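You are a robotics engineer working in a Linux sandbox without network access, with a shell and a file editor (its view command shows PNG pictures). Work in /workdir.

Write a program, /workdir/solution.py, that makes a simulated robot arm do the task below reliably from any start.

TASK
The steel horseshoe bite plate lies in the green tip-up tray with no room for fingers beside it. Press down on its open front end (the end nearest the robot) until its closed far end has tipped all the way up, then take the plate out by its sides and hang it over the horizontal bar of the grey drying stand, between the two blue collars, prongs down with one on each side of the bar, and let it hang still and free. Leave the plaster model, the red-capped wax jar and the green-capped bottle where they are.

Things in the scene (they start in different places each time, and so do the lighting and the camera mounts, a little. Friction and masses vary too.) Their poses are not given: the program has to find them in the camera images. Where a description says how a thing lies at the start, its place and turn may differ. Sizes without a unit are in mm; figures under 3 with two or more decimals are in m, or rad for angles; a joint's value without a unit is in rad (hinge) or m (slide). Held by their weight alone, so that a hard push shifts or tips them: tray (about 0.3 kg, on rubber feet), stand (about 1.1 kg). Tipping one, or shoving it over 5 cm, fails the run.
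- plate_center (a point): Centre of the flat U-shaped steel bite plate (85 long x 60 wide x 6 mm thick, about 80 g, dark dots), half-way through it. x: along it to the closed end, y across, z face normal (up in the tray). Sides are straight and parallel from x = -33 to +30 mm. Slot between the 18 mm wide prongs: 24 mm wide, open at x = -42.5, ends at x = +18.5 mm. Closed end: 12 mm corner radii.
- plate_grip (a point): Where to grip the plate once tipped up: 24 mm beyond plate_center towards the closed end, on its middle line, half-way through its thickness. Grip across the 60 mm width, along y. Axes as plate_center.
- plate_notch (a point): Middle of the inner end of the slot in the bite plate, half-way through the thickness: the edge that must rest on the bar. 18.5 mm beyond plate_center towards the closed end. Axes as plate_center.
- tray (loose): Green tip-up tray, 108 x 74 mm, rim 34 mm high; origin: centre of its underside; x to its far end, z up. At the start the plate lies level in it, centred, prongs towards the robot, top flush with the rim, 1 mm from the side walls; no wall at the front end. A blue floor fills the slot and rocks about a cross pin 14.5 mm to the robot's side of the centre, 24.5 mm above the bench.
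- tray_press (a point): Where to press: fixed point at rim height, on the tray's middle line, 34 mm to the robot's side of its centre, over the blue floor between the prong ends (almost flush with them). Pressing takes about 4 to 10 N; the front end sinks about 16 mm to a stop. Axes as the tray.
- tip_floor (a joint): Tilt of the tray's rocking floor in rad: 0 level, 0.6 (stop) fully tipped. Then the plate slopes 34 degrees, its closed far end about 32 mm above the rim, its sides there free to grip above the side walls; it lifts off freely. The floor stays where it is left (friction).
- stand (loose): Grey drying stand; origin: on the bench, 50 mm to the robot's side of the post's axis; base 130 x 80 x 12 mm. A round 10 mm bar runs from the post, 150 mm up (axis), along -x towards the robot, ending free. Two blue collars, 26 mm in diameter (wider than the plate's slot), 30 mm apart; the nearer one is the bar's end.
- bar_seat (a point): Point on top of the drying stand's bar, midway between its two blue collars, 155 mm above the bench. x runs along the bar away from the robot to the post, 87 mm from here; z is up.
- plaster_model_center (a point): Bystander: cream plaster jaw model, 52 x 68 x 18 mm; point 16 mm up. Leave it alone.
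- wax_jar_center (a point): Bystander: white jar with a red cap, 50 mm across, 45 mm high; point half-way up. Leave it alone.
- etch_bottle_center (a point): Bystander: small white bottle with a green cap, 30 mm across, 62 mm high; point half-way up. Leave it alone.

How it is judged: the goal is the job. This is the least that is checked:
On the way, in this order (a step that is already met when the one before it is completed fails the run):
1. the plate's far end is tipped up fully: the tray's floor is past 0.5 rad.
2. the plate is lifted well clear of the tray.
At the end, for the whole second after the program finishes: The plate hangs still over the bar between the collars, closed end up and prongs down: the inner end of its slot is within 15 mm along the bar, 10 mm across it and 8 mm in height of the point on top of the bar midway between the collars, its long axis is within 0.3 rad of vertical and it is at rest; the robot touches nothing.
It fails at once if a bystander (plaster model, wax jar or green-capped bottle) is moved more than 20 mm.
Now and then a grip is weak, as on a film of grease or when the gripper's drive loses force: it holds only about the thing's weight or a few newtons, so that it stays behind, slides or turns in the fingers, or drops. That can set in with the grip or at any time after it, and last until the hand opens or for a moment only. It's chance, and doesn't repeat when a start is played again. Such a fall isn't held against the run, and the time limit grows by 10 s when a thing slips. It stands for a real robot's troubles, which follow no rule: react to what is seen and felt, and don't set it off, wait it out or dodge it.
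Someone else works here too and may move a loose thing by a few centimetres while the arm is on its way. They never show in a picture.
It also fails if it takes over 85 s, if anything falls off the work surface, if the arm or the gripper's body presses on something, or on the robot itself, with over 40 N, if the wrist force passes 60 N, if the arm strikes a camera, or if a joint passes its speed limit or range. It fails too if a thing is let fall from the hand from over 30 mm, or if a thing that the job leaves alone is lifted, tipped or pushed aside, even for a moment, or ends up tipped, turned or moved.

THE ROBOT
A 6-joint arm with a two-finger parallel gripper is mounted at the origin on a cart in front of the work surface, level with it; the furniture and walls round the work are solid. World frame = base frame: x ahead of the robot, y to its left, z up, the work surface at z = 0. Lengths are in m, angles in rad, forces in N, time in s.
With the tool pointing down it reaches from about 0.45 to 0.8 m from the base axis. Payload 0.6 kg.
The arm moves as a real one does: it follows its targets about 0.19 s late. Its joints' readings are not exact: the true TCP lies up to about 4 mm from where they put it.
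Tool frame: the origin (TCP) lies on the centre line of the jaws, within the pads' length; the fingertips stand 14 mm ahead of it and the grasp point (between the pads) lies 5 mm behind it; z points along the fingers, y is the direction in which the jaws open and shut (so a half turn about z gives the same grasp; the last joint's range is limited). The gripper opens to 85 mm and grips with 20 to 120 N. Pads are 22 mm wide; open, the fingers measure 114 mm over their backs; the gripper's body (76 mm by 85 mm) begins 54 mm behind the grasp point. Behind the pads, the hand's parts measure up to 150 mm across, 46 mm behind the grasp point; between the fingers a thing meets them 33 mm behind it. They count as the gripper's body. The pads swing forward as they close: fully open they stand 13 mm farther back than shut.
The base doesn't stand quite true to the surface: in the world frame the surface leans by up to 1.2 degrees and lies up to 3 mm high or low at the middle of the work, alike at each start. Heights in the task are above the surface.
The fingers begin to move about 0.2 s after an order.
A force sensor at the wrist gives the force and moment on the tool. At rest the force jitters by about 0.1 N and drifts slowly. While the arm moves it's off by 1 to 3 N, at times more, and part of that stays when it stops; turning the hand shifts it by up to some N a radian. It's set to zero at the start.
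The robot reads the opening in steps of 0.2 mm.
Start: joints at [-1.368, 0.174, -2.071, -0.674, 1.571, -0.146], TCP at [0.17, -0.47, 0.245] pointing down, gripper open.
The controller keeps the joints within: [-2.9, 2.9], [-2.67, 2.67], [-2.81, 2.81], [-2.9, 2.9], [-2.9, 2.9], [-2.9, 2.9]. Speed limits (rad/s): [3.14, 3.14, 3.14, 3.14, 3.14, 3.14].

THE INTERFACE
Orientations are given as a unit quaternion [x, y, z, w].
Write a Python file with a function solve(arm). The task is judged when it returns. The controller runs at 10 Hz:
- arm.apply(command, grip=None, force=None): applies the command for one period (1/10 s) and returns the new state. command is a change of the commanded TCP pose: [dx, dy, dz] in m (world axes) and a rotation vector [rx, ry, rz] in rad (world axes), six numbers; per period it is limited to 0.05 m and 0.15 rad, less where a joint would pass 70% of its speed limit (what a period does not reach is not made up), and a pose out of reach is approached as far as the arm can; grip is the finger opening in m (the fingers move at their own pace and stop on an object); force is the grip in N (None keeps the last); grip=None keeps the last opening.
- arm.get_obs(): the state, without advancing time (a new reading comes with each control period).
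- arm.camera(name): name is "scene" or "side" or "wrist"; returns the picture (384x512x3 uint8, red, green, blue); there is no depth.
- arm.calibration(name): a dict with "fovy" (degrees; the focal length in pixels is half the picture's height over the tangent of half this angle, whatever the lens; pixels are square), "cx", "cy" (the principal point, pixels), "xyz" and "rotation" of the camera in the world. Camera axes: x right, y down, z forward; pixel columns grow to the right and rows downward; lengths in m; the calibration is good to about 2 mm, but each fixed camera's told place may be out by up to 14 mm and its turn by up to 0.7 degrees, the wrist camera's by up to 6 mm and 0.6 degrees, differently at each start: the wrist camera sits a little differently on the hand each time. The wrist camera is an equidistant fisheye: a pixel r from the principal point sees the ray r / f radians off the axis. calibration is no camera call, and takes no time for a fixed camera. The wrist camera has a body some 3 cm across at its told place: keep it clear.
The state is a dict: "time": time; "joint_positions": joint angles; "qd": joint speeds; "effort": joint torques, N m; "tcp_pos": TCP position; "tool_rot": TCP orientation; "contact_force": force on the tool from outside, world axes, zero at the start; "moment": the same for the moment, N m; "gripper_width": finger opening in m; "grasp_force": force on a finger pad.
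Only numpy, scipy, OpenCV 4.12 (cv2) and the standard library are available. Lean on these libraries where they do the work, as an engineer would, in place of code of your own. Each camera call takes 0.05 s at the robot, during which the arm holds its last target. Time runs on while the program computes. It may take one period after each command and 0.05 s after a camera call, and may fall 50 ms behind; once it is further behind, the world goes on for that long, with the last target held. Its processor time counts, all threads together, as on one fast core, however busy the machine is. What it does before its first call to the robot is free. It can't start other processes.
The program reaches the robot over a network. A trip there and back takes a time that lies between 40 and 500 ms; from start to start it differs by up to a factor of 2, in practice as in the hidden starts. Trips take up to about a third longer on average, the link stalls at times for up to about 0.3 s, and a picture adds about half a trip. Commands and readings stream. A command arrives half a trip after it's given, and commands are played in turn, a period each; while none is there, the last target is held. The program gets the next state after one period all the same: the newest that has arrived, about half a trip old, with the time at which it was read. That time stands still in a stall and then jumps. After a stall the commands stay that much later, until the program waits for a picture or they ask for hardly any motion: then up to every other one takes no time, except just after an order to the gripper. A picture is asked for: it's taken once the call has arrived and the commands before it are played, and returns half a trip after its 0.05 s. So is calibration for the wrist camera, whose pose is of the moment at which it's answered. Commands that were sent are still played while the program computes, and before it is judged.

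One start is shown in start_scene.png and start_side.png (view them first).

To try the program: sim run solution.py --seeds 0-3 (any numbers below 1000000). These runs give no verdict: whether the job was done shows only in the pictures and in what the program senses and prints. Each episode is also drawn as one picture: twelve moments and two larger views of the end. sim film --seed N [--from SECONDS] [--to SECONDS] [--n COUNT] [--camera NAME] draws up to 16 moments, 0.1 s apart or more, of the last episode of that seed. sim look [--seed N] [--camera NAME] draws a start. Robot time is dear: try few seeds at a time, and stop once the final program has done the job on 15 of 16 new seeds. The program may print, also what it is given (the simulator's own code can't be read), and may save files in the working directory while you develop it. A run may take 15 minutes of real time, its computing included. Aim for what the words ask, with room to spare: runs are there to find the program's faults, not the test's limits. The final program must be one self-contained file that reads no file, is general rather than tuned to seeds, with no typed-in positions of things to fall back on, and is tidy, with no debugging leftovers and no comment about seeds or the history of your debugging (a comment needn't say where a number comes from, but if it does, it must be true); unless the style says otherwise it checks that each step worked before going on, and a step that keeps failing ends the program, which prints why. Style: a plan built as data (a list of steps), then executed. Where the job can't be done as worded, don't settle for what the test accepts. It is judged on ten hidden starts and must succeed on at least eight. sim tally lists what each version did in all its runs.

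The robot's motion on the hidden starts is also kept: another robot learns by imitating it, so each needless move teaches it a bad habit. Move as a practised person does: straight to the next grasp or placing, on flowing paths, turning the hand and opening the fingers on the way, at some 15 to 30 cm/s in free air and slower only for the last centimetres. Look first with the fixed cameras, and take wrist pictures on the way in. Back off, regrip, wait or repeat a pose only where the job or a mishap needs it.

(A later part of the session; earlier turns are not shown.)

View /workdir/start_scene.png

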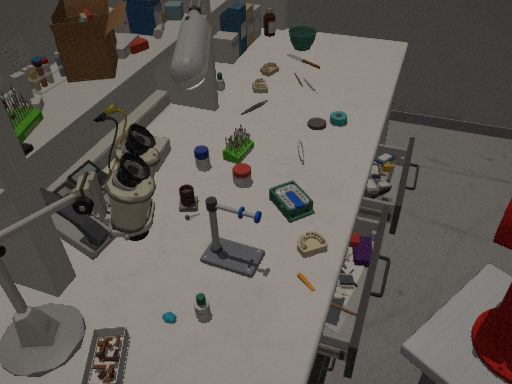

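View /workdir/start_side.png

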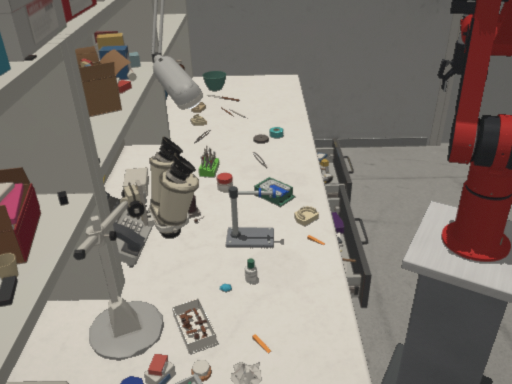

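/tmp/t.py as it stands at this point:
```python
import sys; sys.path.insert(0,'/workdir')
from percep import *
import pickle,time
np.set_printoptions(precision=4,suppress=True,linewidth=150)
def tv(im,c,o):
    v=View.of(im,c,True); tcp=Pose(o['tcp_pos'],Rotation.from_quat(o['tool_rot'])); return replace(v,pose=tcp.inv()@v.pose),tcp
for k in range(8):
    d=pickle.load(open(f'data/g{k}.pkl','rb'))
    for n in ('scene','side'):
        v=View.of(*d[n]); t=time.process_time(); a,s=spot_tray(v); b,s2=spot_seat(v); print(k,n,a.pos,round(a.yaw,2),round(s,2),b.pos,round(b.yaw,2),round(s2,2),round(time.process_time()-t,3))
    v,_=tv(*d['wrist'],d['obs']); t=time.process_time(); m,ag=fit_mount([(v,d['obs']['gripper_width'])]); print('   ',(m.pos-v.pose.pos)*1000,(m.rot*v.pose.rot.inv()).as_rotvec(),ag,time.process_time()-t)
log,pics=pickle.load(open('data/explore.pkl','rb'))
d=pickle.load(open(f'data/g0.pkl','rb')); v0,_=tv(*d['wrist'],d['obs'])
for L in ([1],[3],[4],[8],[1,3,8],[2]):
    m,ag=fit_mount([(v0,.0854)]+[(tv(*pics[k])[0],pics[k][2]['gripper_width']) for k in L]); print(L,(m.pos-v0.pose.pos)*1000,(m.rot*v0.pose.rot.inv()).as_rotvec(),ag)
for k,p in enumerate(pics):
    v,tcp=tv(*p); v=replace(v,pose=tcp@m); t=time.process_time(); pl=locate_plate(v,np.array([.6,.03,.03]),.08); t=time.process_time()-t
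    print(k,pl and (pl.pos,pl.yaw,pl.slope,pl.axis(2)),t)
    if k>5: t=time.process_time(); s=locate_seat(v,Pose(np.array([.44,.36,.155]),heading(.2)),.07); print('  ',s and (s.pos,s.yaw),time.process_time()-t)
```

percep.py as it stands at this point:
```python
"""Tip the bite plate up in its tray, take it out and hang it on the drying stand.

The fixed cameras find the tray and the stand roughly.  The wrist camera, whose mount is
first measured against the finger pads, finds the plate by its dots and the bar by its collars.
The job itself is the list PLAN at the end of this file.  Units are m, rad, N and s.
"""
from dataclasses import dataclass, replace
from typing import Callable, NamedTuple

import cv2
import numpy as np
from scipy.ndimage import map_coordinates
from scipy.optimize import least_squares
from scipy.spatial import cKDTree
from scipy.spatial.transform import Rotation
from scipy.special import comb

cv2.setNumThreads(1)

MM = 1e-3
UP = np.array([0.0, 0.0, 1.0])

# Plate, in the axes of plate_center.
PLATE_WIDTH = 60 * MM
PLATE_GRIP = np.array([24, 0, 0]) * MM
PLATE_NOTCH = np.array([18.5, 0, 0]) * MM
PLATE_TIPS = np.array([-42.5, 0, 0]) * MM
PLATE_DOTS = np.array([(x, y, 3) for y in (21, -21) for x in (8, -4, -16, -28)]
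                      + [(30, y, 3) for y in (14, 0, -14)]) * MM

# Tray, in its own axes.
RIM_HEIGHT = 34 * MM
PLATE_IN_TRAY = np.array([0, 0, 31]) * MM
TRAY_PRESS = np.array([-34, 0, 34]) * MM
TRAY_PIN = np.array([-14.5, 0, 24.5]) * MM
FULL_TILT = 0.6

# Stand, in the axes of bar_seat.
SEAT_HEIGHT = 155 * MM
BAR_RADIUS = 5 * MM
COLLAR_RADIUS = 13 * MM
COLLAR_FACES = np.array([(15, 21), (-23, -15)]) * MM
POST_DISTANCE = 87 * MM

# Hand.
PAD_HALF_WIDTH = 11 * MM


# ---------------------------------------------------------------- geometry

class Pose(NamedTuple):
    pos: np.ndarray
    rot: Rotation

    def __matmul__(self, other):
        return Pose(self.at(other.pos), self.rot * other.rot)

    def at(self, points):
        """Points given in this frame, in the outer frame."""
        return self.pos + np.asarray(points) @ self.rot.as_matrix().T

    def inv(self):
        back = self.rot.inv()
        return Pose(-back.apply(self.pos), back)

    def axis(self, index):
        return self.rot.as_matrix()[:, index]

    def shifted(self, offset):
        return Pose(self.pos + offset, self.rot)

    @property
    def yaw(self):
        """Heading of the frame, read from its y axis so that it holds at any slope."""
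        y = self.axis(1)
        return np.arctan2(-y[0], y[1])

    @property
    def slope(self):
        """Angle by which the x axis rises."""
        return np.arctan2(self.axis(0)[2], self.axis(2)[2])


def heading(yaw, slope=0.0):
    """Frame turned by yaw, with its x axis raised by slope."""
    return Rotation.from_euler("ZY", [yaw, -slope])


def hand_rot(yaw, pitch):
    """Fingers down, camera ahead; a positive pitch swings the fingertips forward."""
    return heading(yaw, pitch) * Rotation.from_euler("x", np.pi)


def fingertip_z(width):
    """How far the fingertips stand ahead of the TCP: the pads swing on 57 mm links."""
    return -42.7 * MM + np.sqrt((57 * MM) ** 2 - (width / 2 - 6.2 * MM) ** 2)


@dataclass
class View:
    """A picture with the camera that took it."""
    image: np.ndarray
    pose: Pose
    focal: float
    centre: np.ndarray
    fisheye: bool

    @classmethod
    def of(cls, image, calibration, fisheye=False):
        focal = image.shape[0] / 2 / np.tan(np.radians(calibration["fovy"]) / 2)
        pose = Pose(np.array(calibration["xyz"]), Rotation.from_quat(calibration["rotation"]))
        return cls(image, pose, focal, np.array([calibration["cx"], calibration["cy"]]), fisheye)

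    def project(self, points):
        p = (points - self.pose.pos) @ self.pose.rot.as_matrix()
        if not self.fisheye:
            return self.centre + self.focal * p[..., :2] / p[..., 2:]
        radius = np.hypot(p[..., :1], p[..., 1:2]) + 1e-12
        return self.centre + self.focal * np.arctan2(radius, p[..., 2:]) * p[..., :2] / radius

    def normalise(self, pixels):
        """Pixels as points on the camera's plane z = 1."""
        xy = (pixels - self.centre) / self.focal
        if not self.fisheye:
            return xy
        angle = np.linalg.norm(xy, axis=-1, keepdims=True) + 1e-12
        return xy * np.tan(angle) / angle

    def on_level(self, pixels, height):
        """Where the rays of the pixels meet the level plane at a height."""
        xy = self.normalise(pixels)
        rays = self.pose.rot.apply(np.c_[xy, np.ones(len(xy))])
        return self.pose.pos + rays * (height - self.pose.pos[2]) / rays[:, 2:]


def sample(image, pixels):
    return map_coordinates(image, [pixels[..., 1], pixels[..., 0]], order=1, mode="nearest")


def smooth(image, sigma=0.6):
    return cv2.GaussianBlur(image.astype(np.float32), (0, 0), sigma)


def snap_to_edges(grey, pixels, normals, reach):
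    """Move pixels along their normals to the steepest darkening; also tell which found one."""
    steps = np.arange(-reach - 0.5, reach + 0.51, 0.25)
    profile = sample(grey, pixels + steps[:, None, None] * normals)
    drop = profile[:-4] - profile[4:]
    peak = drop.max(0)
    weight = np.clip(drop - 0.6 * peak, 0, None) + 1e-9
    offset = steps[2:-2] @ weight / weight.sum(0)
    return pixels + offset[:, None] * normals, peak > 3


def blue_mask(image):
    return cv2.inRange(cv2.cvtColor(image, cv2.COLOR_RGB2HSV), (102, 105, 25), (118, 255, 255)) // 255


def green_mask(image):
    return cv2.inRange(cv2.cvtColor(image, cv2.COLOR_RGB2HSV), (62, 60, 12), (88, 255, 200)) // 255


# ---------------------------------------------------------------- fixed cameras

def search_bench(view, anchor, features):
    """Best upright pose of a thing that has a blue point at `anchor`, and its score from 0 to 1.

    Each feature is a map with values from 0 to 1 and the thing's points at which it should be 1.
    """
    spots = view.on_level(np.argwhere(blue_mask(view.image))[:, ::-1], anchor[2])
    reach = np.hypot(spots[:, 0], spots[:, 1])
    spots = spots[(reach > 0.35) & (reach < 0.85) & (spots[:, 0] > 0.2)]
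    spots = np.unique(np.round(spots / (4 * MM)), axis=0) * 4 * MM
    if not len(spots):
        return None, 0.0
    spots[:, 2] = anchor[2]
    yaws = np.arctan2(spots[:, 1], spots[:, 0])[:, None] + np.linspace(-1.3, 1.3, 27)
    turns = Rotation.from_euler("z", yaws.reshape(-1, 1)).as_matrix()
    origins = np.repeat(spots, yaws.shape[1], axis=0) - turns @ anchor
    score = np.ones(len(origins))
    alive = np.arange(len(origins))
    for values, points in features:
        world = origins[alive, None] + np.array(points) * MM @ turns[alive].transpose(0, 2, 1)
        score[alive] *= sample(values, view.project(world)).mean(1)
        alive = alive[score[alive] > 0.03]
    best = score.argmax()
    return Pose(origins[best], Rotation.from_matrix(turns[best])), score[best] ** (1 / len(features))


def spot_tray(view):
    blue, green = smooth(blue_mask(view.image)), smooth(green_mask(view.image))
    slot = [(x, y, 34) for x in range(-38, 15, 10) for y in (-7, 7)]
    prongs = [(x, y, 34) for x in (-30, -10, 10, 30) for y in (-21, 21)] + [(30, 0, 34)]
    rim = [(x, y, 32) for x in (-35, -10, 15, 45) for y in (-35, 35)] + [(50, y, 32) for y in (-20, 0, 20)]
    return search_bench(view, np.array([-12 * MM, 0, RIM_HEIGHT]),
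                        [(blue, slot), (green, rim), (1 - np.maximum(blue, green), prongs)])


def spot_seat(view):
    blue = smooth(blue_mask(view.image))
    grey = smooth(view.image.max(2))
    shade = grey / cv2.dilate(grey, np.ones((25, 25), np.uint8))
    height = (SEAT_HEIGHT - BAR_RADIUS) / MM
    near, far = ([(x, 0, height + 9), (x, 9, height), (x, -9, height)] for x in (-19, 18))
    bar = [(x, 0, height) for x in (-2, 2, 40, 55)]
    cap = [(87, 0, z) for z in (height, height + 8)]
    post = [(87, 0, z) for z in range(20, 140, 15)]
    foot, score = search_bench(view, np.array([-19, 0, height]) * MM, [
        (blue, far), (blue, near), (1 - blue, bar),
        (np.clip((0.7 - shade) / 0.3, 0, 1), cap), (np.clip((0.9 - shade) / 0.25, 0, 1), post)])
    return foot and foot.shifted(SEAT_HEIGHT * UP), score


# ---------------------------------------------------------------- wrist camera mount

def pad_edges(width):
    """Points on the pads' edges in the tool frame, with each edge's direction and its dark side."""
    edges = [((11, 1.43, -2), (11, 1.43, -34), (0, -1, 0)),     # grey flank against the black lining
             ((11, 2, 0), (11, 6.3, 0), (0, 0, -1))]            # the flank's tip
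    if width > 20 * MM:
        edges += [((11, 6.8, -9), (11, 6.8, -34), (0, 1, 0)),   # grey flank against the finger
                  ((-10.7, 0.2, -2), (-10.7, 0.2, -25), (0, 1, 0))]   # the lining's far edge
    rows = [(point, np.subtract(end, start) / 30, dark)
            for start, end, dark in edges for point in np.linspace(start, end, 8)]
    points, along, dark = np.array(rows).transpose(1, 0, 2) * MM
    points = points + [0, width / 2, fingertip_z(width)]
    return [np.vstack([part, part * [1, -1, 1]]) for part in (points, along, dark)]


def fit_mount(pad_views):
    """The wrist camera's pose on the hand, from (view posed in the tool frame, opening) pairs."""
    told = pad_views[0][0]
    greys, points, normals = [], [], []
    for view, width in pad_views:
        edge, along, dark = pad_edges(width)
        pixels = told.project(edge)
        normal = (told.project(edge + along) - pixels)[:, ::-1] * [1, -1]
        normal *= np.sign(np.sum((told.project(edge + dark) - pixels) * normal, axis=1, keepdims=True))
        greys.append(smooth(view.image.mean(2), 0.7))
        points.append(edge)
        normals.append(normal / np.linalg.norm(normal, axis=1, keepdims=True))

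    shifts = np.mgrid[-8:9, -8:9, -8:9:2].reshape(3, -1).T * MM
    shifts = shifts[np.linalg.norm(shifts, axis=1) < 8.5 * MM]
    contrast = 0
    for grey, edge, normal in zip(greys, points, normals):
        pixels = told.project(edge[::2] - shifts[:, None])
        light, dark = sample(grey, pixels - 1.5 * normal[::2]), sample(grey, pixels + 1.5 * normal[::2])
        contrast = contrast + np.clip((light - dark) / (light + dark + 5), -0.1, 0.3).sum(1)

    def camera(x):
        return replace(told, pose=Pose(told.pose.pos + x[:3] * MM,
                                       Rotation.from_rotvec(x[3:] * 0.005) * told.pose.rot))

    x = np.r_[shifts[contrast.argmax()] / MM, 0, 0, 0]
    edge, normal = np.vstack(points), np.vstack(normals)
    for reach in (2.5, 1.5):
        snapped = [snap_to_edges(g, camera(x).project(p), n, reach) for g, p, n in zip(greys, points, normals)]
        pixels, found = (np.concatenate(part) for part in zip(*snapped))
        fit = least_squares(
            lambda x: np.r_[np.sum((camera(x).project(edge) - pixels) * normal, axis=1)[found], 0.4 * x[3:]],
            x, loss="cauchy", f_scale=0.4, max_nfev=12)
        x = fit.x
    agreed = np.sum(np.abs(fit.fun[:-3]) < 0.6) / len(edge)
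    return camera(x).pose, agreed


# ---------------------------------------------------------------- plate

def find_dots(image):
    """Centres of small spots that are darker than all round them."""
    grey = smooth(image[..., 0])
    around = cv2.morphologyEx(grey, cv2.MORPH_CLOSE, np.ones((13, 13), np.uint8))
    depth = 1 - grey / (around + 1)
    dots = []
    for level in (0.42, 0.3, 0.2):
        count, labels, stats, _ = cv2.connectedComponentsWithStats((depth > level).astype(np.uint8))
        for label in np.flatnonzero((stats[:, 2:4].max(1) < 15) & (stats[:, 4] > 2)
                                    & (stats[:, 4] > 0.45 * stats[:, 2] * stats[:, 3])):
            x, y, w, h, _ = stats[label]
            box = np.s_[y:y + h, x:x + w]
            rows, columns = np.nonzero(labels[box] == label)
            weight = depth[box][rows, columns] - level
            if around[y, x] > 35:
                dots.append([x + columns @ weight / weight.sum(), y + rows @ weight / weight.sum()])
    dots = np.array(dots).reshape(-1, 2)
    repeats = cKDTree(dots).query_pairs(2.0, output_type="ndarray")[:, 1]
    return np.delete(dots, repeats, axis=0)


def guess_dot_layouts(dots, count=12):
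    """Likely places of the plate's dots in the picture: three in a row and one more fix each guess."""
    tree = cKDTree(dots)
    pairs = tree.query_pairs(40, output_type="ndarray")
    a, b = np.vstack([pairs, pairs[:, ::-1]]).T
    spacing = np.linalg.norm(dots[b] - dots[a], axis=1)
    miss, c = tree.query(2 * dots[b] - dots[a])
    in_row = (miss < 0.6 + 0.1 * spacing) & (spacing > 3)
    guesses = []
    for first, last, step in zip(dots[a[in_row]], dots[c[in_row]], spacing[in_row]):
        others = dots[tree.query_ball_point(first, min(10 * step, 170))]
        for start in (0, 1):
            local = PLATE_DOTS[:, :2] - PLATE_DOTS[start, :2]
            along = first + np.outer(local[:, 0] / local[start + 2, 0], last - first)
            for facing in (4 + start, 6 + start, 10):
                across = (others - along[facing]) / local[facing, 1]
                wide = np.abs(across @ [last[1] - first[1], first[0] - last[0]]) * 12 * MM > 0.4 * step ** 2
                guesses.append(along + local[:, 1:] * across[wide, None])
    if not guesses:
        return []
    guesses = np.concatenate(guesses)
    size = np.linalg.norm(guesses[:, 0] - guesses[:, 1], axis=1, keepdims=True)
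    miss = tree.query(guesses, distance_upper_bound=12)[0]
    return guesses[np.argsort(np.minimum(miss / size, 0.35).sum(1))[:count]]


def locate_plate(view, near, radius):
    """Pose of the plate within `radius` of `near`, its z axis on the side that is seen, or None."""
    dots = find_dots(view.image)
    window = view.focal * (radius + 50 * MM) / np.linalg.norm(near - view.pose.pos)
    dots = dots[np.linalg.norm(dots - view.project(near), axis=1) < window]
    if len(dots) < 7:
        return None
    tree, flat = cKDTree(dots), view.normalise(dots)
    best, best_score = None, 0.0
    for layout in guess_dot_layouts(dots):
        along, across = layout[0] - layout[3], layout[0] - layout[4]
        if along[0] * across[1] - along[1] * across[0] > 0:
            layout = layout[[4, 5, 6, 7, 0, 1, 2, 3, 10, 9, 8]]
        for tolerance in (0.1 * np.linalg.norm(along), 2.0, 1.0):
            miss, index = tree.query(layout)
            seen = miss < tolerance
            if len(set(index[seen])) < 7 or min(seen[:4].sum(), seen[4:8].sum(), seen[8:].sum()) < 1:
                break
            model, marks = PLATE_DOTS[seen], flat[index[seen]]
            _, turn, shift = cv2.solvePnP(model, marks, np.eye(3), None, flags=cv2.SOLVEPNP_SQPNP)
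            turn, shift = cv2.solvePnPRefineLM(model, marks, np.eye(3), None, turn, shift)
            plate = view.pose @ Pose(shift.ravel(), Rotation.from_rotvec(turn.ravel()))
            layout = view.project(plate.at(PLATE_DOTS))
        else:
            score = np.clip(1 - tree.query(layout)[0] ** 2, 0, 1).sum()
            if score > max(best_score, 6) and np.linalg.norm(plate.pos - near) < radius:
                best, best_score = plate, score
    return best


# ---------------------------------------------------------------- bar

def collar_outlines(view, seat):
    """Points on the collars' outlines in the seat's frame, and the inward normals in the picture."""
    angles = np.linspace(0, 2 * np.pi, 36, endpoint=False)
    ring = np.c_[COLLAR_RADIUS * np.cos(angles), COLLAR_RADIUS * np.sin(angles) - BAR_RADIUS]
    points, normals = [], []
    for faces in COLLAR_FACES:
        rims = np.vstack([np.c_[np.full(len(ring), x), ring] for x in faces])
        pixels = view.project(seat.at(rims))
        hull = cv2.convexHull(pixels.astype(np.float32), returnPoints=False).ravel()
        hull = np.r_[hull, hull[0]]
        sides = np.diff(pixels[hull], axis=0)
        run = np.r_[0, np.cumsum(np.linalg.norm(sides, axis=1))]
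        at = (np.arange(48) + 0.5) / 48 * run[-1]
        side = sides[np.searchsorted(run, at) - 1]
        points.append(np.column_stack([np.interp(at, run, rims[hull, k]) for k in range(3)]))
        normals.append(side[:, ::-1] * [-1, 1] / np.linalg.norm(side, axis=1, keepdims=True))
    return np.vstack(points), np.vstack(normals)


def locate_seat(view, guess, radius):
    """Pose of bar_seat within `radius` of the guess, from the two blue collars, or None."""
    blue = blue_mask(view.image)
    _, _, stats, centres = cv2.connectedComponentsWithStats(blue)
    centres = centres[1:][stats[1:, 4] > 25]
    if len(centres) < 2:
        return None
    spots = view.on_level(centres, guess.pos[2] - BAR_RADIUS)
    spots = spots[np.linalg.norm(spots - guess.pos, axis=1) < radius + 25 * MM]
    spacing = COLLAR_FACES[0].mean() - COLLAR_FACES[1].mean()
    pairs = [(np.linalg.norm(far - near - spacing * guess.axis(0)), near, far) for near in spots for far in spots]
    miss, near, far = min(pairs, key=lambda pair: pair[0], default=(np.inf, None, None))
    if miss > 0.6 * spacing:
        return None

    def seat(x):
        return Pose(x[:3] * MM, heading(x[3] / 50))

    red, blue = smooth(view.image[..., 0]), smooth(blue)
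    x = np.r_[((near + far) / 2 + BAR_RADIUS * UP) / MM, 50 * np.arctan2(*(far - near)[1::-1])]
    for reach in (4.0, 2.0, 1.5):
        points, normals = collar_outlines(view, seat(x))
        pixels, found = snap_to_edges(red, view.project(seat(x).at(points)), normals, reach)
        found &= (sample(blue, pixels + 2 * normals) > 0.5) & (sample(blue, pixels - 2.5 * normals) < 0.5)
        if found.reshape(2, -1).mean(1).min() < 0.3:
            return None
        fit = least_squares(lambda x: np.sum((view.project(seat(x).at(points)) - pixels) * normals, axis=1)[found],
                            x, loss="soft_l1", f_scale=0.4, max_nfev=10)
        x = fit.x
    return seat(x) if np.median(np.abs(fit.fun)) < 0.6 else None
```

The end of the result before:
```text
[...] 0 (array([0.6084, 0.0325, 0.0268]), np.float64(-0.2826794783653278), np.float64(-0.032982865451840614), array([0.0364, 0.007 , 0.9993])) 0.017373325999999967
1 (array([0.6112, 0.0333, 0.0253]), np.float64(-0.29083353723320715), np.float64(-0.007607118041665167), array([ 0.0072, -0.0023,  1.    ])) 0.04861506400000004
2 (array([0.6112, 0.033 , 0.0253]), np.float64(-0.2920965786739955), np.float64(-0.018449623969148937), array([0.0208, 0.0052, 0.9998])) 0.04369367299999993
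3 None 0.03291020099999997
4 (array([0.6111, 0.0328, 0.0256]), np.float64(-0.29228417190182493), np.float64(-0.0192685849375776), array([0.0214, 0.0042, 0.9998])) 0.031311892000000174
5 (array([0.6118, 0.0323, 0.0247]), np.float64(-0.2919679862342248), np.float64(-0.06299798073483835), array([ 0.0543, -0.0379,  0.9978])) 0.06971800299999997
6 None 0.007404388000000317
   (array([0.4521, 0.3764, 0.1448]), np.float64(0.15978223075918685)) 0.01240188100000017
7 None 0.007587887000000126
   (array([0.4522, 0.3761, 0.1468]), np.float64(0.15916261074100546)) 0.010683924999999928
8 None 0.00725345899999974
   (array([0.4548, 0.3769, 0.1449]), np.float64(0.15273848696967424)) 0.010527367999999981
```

```bash
cd /workdir; cat > /tmp/t2.py <<'E'
import sys; sys.path.insert(0,'/workdir')
from percep import *
import pickle
log,pics=pickle.load(open('data/explore.pkl','rb'))
out=[]
for k in (3,5):
    im=pics[k][0]; D=find_dots(im); big=cv2.resize(im[80:280,110:310],None,fx=4,fy=4,interpolation=cv2.INTER_CUBIC)
    for p in (D-[110,80]+.5)*4: cv2.circle(big,tuple(p.astype(int)),2,(255,0,0),-1)
    out.append(big)
cv2.imwrite('/tmp/m.png',np.hstack(out)[...,::-1])
E
python3 /tmp/t2.py
```

View /tmp/m.png

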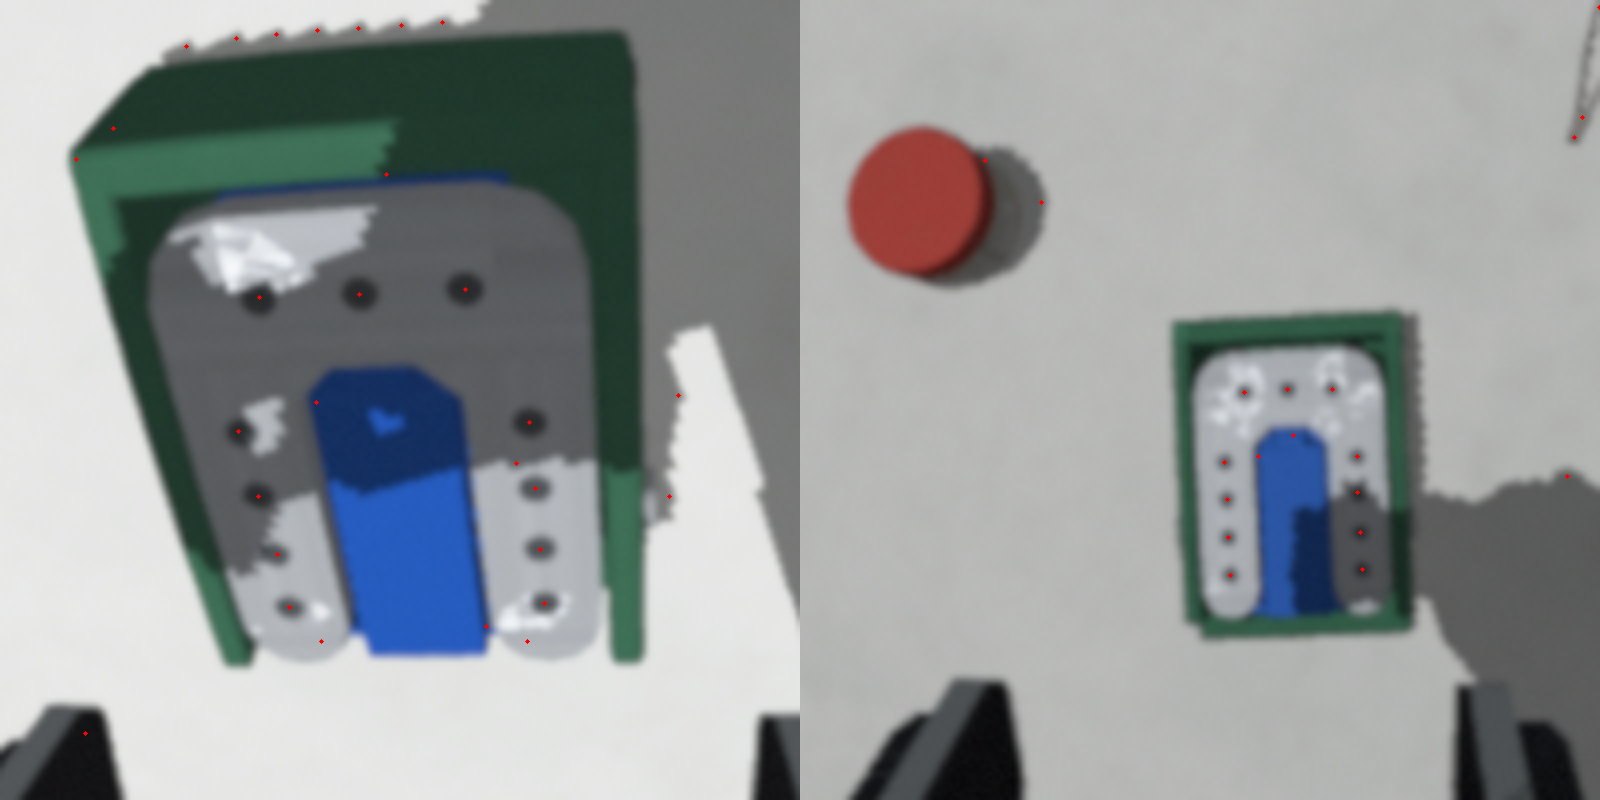

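```bash
cd /workdir; python3 - <<'E'
s=open('percep.py').read()
s=s.replace("""            if len(set(index[seen])) < 7 or min(seen[:4].sum(), seen[4:8].sum(), seen[8:].sum()) < 1:
""","""            if len(set(index[seen])) < 6 or not (seen[:4].any() and seen[4:8].any()):
""").replace("""            if score > max(best_score, 6) and np""","""            if score > max(best_score, 6) and seen[8:].any() and np""").replace("count=12","count=16")
open('percep.py','w').write(s)
E
OMP_NUM_THREADS=1 python3 /tmp/t.py | tail -12
cat > motion.py <<'E'


# ---------------------------------------------------------------- robot

PERIOD = 0.1
FREE_SPEED = 0.28
ACCELERATION = 0.55
TURN_LEVER = 0.3        # a turn of 1 rad is paced like this much travel


class StepFailed(Exception):
    """A step did not work; `resume` names the step to go on from, if not its usual one."""

    def __init__(self, reason, resume=None):
        super().__init__(reason)
        self.resume = resume


class Robot:
    """Smooth moves and calibrated wrist pictures on top of the arm's interface."""

    def __init__(self, arm):
        self.arm = arm
        self.state = arm.get_obs()
        self.target = self.tcp
        told = View.of(arm.camera("wrist"), arm.calibration("wrist"), fisheye=True)
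        self.wrist = replace(told, pose=self.tcp.inv() @ told.pose)
        self.pad_views = [(self.wrist, self.width)]

    @property
    def tcp(self):
        return Pose(np.array(self.state["tcp_pos"]), Rotation.from_quat(self.state["tool_rot"]))

    @property
    def width(self):
        return self.state["gripper_width"]

    @property
    def force(self):
        return np.array(self.state["contact_force"])

    def send(self, pose, grip=None, force=None):
        turn = (pose.rot * self.target.rot.inv()).as_rotvec()
        self.state = self.arm.apply(np.r_[pose.pos - self.target.pos, turn], grip=grip, force=force)
        self.target = pose

    def hold(self, periods, grip=None, force=None):
        for _ in range(periods):
            self.send(self.target, grip, force)

    def move(self, goal, via=(), speed=FREE_SPEED, end_speed=0.0, turning=(0.0, 1.0), grip=None,
             grip_from=0.0, watch=None):
        """Follow the Bezier curve through `via` to the goal, turning over a part of the way."""
        start = self.target
        control = np.array([start.pos, *via, goal.pos])
        u, k, degree = np.linspace(0, 1, 200), np.arange(len(control)), len(control) - 1
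        path = comb(degree, k) * u[:, None] ** k * (1 - u[:, None]) ** (degree - k) @ control
        phase = np.clip((u - turning[0]) / (turning[1] - turning[0]), 0, 1)
        phase = phase * phase * (3 - 2 * phase)
        turn = (goal.rot * start.rot.inv()).as_rotvec()
        steps = np.hypot(np.linalg.norm(np.diff(path, axis=0), axis=1),
                         np.diff(phase) * np.linalg.norm(turn) * TURN_LEVER) + 1e-9
        run = np.cumsum(steps) - steps / 2
        pace = np.minimum(speed, np.sqrt(2 * ACCELERATION * np.minimum(
            run, 0.7 * (steps.sum() - run) + end_speed ** 2 / (2 * ACCELERATION))))
        clock = np.r_[0, np.cumsum(steps / pace)]
        periods = int(np.ceil(clock[-1] / PERIOD))
        for t in np.linspace(0, clock[-1], periods + 1)[1:]:
            pos = np.array([np.interp(t, clock, path[:, axis]) for axis in range(3)])
            rot = Rotation.from_rotvec(np.interp(t, clock, phase) * turn) * start.rot
            self.send(Pose(pos, rot), grip if np.interp(t, clock, u) >= grip_from else None)
            if watch:
                watch()

    def feel(self, direction, distance, speed, limit, rest_force):
        """Creep along a direction until something pushes back with `limit`; tell whether it did."""
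        for _ in range(int(distance / (speed * PERIOD))):
            if (rest_force - self.force) @ direction > limit:
                return True
            self.send(self.target.shifted(direction * speed * PERIOD))
        for _ in range(4):
            if (rest_force - self.force) @ direction > limit:
                return True
            self.hold(1)
        return False

    def set_fingers(self, width, force=None):
        """Order an opening and wait until the fingers have stopped."""
        first = self.width
        for count in range(20):
            before, stamp = self.width, self.state["time"]
            self.hold(1, width, force)
            stopped = abs(self.width - before) < 0.5 * MM and self.state["time"] > stamp
            if stopped and (abs(self.width - first) > 2 * MM or count > 9):
                return

    def look(self, settle=2):
        """A wrist picture, posed in the world, once the arm has caught up with its target."""
        self.hold(settle)
        image = self.arm.camera("wrist")
        self.state = self.arm.get_obs()
        self.target = self.tcp
        return replace(self.wrist, image=image, pose=self.tcp @ self.wrist.pose)

    def measure_mount(self, view):
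        """Refit the wrist camera's mount with the pads in this picture, and return it posed anew."""
        self.pad_views.append((replace(self.pad_views[0][0], image=view.image), self.width))
        mount, agreed = fit_mount(self.pad_views)
        print("DBG mount", (mount.pos - self.pad_views[0][0].pose.pos) * 1000, (mount.rot * self.pad_views[0][0].pose.rot.inv()).as_rotvec(), agreed)
        if agreed < 0.5:
            raise StepFailed("the finger pads were not recognised in the wrist picture")
        self.wrist = replace(self.wrist, pose=mount)
        return replace(view, pose=self.tcp @ mount)


# ---------------------------------------------------------------- the job

GRASP_PITCH = -0.35
GRIP_FORCE = 40.0
OPEN_WIDTH = 78 * MM


class Job:
    def __init__(self, arm):
        self.arm = arm
        self.robot = Robot(arm)
        self.tray = self.seat = self.plate = self.held = None

    def survey(self):
        for name, spot in (("tray", spot_tray), ("seat", spot_seat)):
            pass
        view = View.of(self.arm.camera("scene"), self.arm.calibration("scene"))
        self.tray, _ = spot_tray(view)
        self.seat, _ = spot_seat(view)
        print("DBG survey", self.tray.pos, self.tray.yaw, self.seat.pos, self.seat.yaw)

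    def press_pose(self, tilt=0.0, above=0.0):
        """Shut fingers with their far edge on the press point of the floor at a tilt."""
        point = self.tray.at(TRAY_PIN + heading(0, tilt).apply(TRAY_PRESS - TRAY_PIN + [1.5 * MM, 0, 0]))
        rot = hand_rot(self.tray.yaw, 0.0)
        return Pose(point + above * UP - rot.apply([PAD_HALF_WIDTH, 0, fingertip_z(0)]), rot)

    def sight_tray(self, view):
        plate = locate_plate(view, self.tray.at(PLATE_IN_TRAY), 0.09)
        if plate is None:
            raise StepFailed("the plate was not seen in the tray")
        self.tray = Pose(plate.pos - PLATE_IN_TRAY, heading(plate.yaw))
        print("DBG tray", self.tray.pos, self.tray.yaw, plate.axis(2))

    def approach(self):
        robot = self.robot
        goal = self.press_pose(above=0.10)
        middle = (robot.target.pos + goal.pos) / 2
        middle[:2] *= 0.58 / np.linalg.norm(middle[:2])
        robot.move(goal, via=[np.r_[middle[:2], robot.target.pos[2]]], grip=0.0)
        self.sight_tray(robot.measure_mount(robot.look()))
        goal = self.press_pose(above=0.022)
        robot.move(goal, via=[goal.pos + 0.03 * UP])
        self.sight_tray(robot.look())

    def tip(self):
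        robot = self.robot
        rest = robot.force
        robot.move(self.press_pose(above=2 * MM), via=[self.press_pose(above=10 * MM).pos], speed=0.08, end_speed=0.025)
        robot.move(self.press_pose(FULL_TILT, above=4 * MM), speed=0.025, end_speed=0.025)
        print("DBG press", self.press_pose().pos, self.press_pose(FULL_TILT).pos)
        print("DBG felt", robot.feel(-UP, 10 * MM, 0.006, 15.0, rest))
        goal = self.press_pose(above=0.05).shifted(self.tray.axis(0) * 0.01)
        robot.move(goal, via=[robot.target.pos + 0.04 * UP], grip=OPEN_WIDTH, grip_from=0.15)
        self.plate = locate_plate(robot.look(), self.tray.at(PLATE_IN_TRAY), 0.06)
        if self.plate is None:
            raise StepFailed("the plate was not seen")
        print("DBG tipped", self.tray.inv().at(self.plate.pos), self.plate.slope, self.plate.yaw)

    def grasp(self):
        robot = self.robot
        rot = hand_rot(self.plate.yaw, GRASP_PITCH)
        goal = Pose(self.plate.at(PLATE_GRIP) + rot.apply([0, 0, 2.5 * MM]), rot)
        robot.move(goal, via=[goal.at([0, 0, -0.05]), goal.at([0, 0, -0.02])], speed=0.18, turning=(0, 0.8))
        robot.set_fingers(0.045, GRIP_FORCE)
        self.held = robot.tcp.inv() @ self.plate
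        print("DBG held", robot.width, self.held.pos, robot.state["grasp_force"])

    def hang_pose(self, above, short=0.0):
        plate_rot = heading(self.seat.yaw, np.pi / 2)
        plate = Pose(self.seat.at([-short, 0, above]) - plate_rot.apply(PLATE_NOTCH), plate_rot)
        return plate @ self.held.inv()

    def sight_seat(self, view):
        seat = locate_seat(view, self.seat, 0.08)
        if seat is None:
            raise StepFailed("the collars were not seen")
        self.seat = seat
        print("DBG seat", seat.pos, seat.yaw)

    def carry(self):
        robot = self.robot
        goal = self.hang_pose(0.10, 0.045)
        here = robot.target.pos
        robot.move(goal, via=[here + 0.08 * UP, np.r_[here[:2], goal.pos[2]]], turning=(0.2, 1.0))
        self.sight_seat(robot.look())
        goal = self.hang_pose(0.078)
        robot.move(goal, via=[goal.pos + 0.02 * UP])
        self.sight_seat(robot.look())

    def hang(self):
        robot = self.robot
        rest = robot.force
        goal = self.hang_pose(5 * MM)
        robot.move(goal, via=[self.hang_pose(0.07).pos], speed=0.12, end_speed=0.01)
        print("DBG seat z", self.hang_pose(0).pos)
        print("DBG felt", robot.feel(-UP, 12 * MM, 0.006, 3.0, rest))
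        robot.set_fingers(0.085)
        robot.move(robot.target.shifted(self.seat.rot.apply([-0.07, 0, 0.04])))
        for _ in range(3):
            view = robot.look()
            plate = locate_plate(view, self.seat.pos, 0.06)
            print("DBG final", plate and (self.seat.inv().at(plate.at(PLATE_NOTCH)), plate.axis(0)))


def solve(arm):
    job = Job(arm)
    for step in (job.survey, job.approach, job.tip, job.grasp, job.carry, job.hang):
        step()
E
cat > harness.py <<'E'


_solve = solve
def solve(arm):
    import pickle, os, traceback
    np.set_printoptions(precision=4, suppress=True, linewidth=150)
    rec = {'steps': [], 'pics': [], 'cal': {}}
    class A:
        def apply(s, c, grip=None, force=None):
            c, grip = HOOK(rec, c, grip) if 'HOOK' in globals() else (c, grip)
            o = arm.apply(c, grip=grip, force=force); rec['steps'].append((np.array(c), grip, o)); return o
        def get_obs(s): return arm.get_obs()
        def camera(s, n):
            im = arm.camera(n); rec['pics'].append((n, im, arm.get_obs())); return im
        def calibration(s, n):
            c = arm.calibration(n); rec['cal'][n] = c; return c
    rec['obs0'] = arm.get_obs()
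    try: _solve(A())
    except Exception: print(traceback.format_exc())
    pickle.dump(rec, open('data/last.pkl', 'wb'))
E
cat > go.sh <<'E'
#!/bin/bash
# usage: go.sh tag seeds...
cd /workdir; tag=$1; shift
cat percep.py motion.py $EXTRA harness.py > dev.py
for s in "$@"; do sim run dev.py --seeds $s; mv data/last.pkl data/${tag}_$s.pkl; done
E
cat > show.py <<'E'
import pickle,sys,cv2,numpy as np
ims=[]
for f in sys.argv[1:]:
    for n,im,o in pickle.load(open(f'/workdir/data/{f}.pkl','rb'))['pics'][2:]:
        im=im.copy(); cv2.putText(im,f"{f} {o['time']:.1f}",(4,14),0,.5,(255,0,0)); ims.append(im)
while len(ims)%4: ims.append(ims[0]*0)
cv2.imwrite('/tmp/m.png',np.vstack([np.hstack(ims[i:i+4]) for i in range(0,len(ims),4)])[...,::-1])
E
cat > trace.py <<'E'
import pickle,sys,numpy as np
np.set_printoptions(precision=1,suppress=True,linewidth=170,floatmode='fixed')
r=pickle.load(open(f'/workdir/data/{sys.argv[1]}.pkl','rb')); p=r['obs0']['tcp_pos'].copy()
for c,g,o in r['steps']:
    p=p+c[:3]
    if float(sys.argv[2])<=o['time']<=float(sys.argv[3]): print(f"{o['time']:.2f}",p*1000,o['tcp_pos']*1000,o['contact_force'],g,f"{o['gripper_width']*1000:.1f} {o['grasp_force']:.1f}",(o['moment']*100))
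E
chmod +x go.sh; ./go.sh a 0; python3 show.py a_0; python3 trace.py a_0 5 30
```

View /tmp/m.png

```text
0 (array([0.6084, 0.0325, 0.0268]), np.float64(-0.2826794783653278), np.float64(-0.032982865451840614), array([0.0364, 0.007 , 0.9993])) 0.01794027599999981
1 (array([0.6112, 0.0333, 0.0253]), np.float64(-0.29083353723320715), np.float64(-0.007607118041665167), array([ 0.0072, -0.0023,  1.    ])) 0.05599331100000016
2 (array([0.6112, 0.033 , 0.0253]), np.float64(-0.2920965786739955), np.float64(-0.018449623969148937), array([0.0208, 0.0052, 0.9998])) 0.053652982000000016
3 None 0.03688342599999994
4 (array([0.6111, 0.0328, 0.0256]), np.float64(-0.29228417190182493), np.float64(-0.0192685849375776), array([0.0214, 0.0042, 0.9998])) 0.05322997800000007
5 (array([0.6118, 0.0323, 0.0247]), np.float64(-0.2919679862342248), np.float64(-0.06299798073483835), array([ 0.0543, -0.0379,  0.9978])) 0.0769681160000002
6 None 0.012350993000000088
   (array([0.4521, 0.3764, 0.1448]), np.float64(0.15978223075918685)) 0.017489467999999952
7 None 0.01032144100000032
   (array([0.4522, 0.3761, 0.1468]), np.float64(0.15916261074100546)) 0.017827315999999982
8 None 0.010440299999999958
   (array([0.4548, 0.3769, 0.1449]), np.float64(0.15273848696967424)) 0.014429305999999809
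seed 0: ran (10.52 s, 0.11 s of it while the program computed)
  peaks (forces smoothed over 0.04 s; joint_speed as a share of its limit): {'wrist_N': 25.42, 'joint_speed': 0.17}
  printed:
    DBG survey [0.5953 0.0279 0.    ] -0.3452602199501193 [0.4466 0.3679 0.155 ] 0.2047652874522745
    DBG mount [ 4.073  -1.9487  5.5408] [-0.0075 -0.0026  0.0016] 0.8958333333333334
    DBG tray [ 0.6116  0.034  -0.0057] -0.293134316349146 [ 0.0072 -0.0033  1.    ]
    DBG tray [ 0.6117  0.033  -0.0057] -0.29323861593608097 [0.0133 0.0034 0.9999]
    DBG press [0.5701 0.0455 0.0423] [0.568  0.0462 0.0304]
    DBG felt True
    Traceback (most recent call last):
      File "/workdir/dev.py", line 639, in solve
        try: _solve(A())
             ~~~~~~^^^^^
      File "/workdir/dev.py", line 621, in solve
        step()
        ~~~~^^
      File "/workdir/dev.py", line 569, in tip
        raise StepFailed("the plate was not seen")
    program.StepFailed: the plate was not seen
seed 0 drawn, picture: /workdir/pics/film_10_0.png
1 run
5.08 [569.6  48.5  65.0] [566.5  45.8  95.0] [-0.7 -0.3 -1.6] None 0.0 0.0 [0.0 2.2 1.4]
5.18 [569.6  48.5  62.8] [568.1  46.5  82.7] [-0.9 -1.9 -1.1] None 0.0 0.0 [-0.9  3.2 -0.4]
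5.28 [569.6  48.5  62.8] [568.9  46.9  73.5] [-0.1 -0.7 -0.9] None 0.0 0.0 [-0.9  0.7  0.4]
5.38 [569.6  48.5  62.8] [569.5  47.1  68.0] [-0.8  0.3 -0.2] None 0.0 0.0 [0.9 2.9 1.9]
5.73 [569.6  48.1  60.1] [570.2  47.3  64.5] [-0.6 -0.4  0.4] None 0.0 0.0 [-0.8  1.9  0.9]
5.83 [569.5  47.3  53.3] [570.2  47.3  64.4] [-0.8 -0.2 -0.3] None 0.0 0.0 [-1.5  2.7  0.6]
5.93 [569.5  46.8  46.3] [570.4  47.3  63.7] [-0.2  0.1  0.4] None 0.0 0.0 [-1.3  2.5  0.9]
6.03 [569.5  46.7  42.3] [570.4  47.4  60.7] [-0.5  0.1  0.5] None 0.0 0.0 [ 1.8  2.2 -0.6]
6.13 [569.1  46.8  40.7] [569.9  46.9  54.9] [-1.5 -0.3  0.0] None 0.0 0.0 [-0.9  2.9 -0.4]
6.23 [568.7  46.9  38.7] [569.4  46.3  48.7] [-1.6 -0.7 -0.1] None 0.0 0.0 [0.7 3.1 0.1]
6.33 [568.2  47.1  36.6] [569.5  46.1  45.3] [-6.8  0.2  7.5] None 0.0 3.7 [  9.2 110.6   0.5]
6.43 [567.8  47.2  34.6] [570.2  46.2  43.8] [-6.5  0.7  8.1] None -0.0 4.2 [ 17.4 105.1   1.5]
6.53 [567.4  47.3  32.5] [570.1  46.3  41.7] [-6.2  0.4  7.6] None -0.0 4.1 [22.6 98.8 -0.1]
6.63 [567.4  47.3  31.9] [570.1  46.3  39.7] [-5.6  1.2  7.0] None -0.0 3.9 [22.9 92.1  0.0]
6.73 [567.4  47.3  31.3] [569.9  46.3  37.8] [-4.3  0.8  6.5] None -0.0 3.6 [19.2 69.9 -1.2]
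6.83 [567.4  47.3  30.7] [569.9  46.3  36.2] [-3.6  0.9  5.9] None -0.0 3.2 [18.8 49.4  0.2]
6.93 [567.4  47.3  30.1] [569.9  46.3  35.3] [-2.9  1.1  6.0] None -0.0 3.0 [17.3 40.4  0.1]
7.03 [567.4  47.3  29.5] [569.9  46.3  34.6] [-2.3  0.3  5.5] None -0.0 2.9 [16.8 32.0  1.6]
7.13 [567.4  47.3  28.9] [570.0  46.3  34.0] [-2.4  0.9  5.7] None -0.0 2.8 [15.3 22.0  0.3]
7.23 [567.4  47.3  28.3] [570.0  46.2  33.5] [-1.5  1.1  5.5] None -0.0 2.6 [12.9 11.0  1.3]
7.33 [567.4  47.3  27.7] [570.1  46.2  33.0] [-1.0  0.6  5.4] None -0.0 2.5 [10.5  1.3  1.1]
7.43 [567.4  47.3  27.1] [570.1  46.2  32.5] [-0.8  0.6  5.7] None -0.0 2.5 [10.0 -2.6  1.7]
7.53 [567.4  47.3  26.5] [570.2  46.1  31.9] [-0.4  0.6  5.6] None -0.0 2.4 [ 8.1 -6.8 -0.2]
7.63 [567.4  47.3  25.9] [570.4  46.2  31.7] [-3.3  0.4  9.7] None -0.0 4.8 [ 8.3 50.8  0.3]
7.73 [567.4  47.3  25.3] [570.5  46.2  31.5] [-6.2  0.8 13.6] None -0.0 7.2 [  6.7 106.8  -0.9]
7.83 [567.4  47.3  24.7] [570.6  46.2  31.4] [-9.5  0.7 17.6] None -0.0 9.7 [  9.0 166.7  -2.7]
7.93 [567.4  47.3  27.7] [570.6  46.2  31.2] [-12.3   1.0  21.4] None 0.0 12.2 [  8.1 227.7  -1.7]
8.03 [567.6  47.3  35.5] [571.1  46.2  31.2] [-11.4   0.6  21.3] None -0.0 11.9 [ 14.2 202.5  -2.2]
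8.13 [568.5  47.0  48.1] [571.2  46.2  31.2] [-10.6   0.8  20.4] 0.078 -0.0 11.4 [ 12.4 189.8  -1.9]
8.23 [570.7  46.3  63.2] [570.4  46.1  31.9] [0.5 0.5 1.8] 0.078 -0.0 0.1 [ 4.5 -6.8  0.2]
8.33 [573.5  45.5  75.0] [567.2  46.2  35.2] [-1.2 -1.7 -0.7] 0.078 0.0 0.0 [0.1 5.8 1.2]
8.43 [576.2  44.7  83.4] [569.2  45.9  47.7] [-1.9 -1.2  0.2] 0.078 7.1 0.0 [-1.7  2.4  0.2]
8.53 [578.2  44.1  88.4] [570.9  45.6  60.5] [-1.0  0.9 -0.8] 0.078 22.0 0.0 [1.6 3.0 0.4]
8.63 [579.1  43.8  90.3] [573.7  44.8  72.4] [-0.5 -1.8 -0.9] 0.078 37.0 0.0 [-0.9  3.4  0.2]
8.73 [579.1  43.8  90.3] [576.1  44.1  81.3] [0.3 0.1 0.9] None 51.9 0.0 [0.1 1.5 0.1]
8.83 [579.1  43.8  90.3] [577.8  43.4  86.8] [-1.0  0.1 -0.4] None 66.5 0.0 [ 0.1  2.0 -0.2]
```

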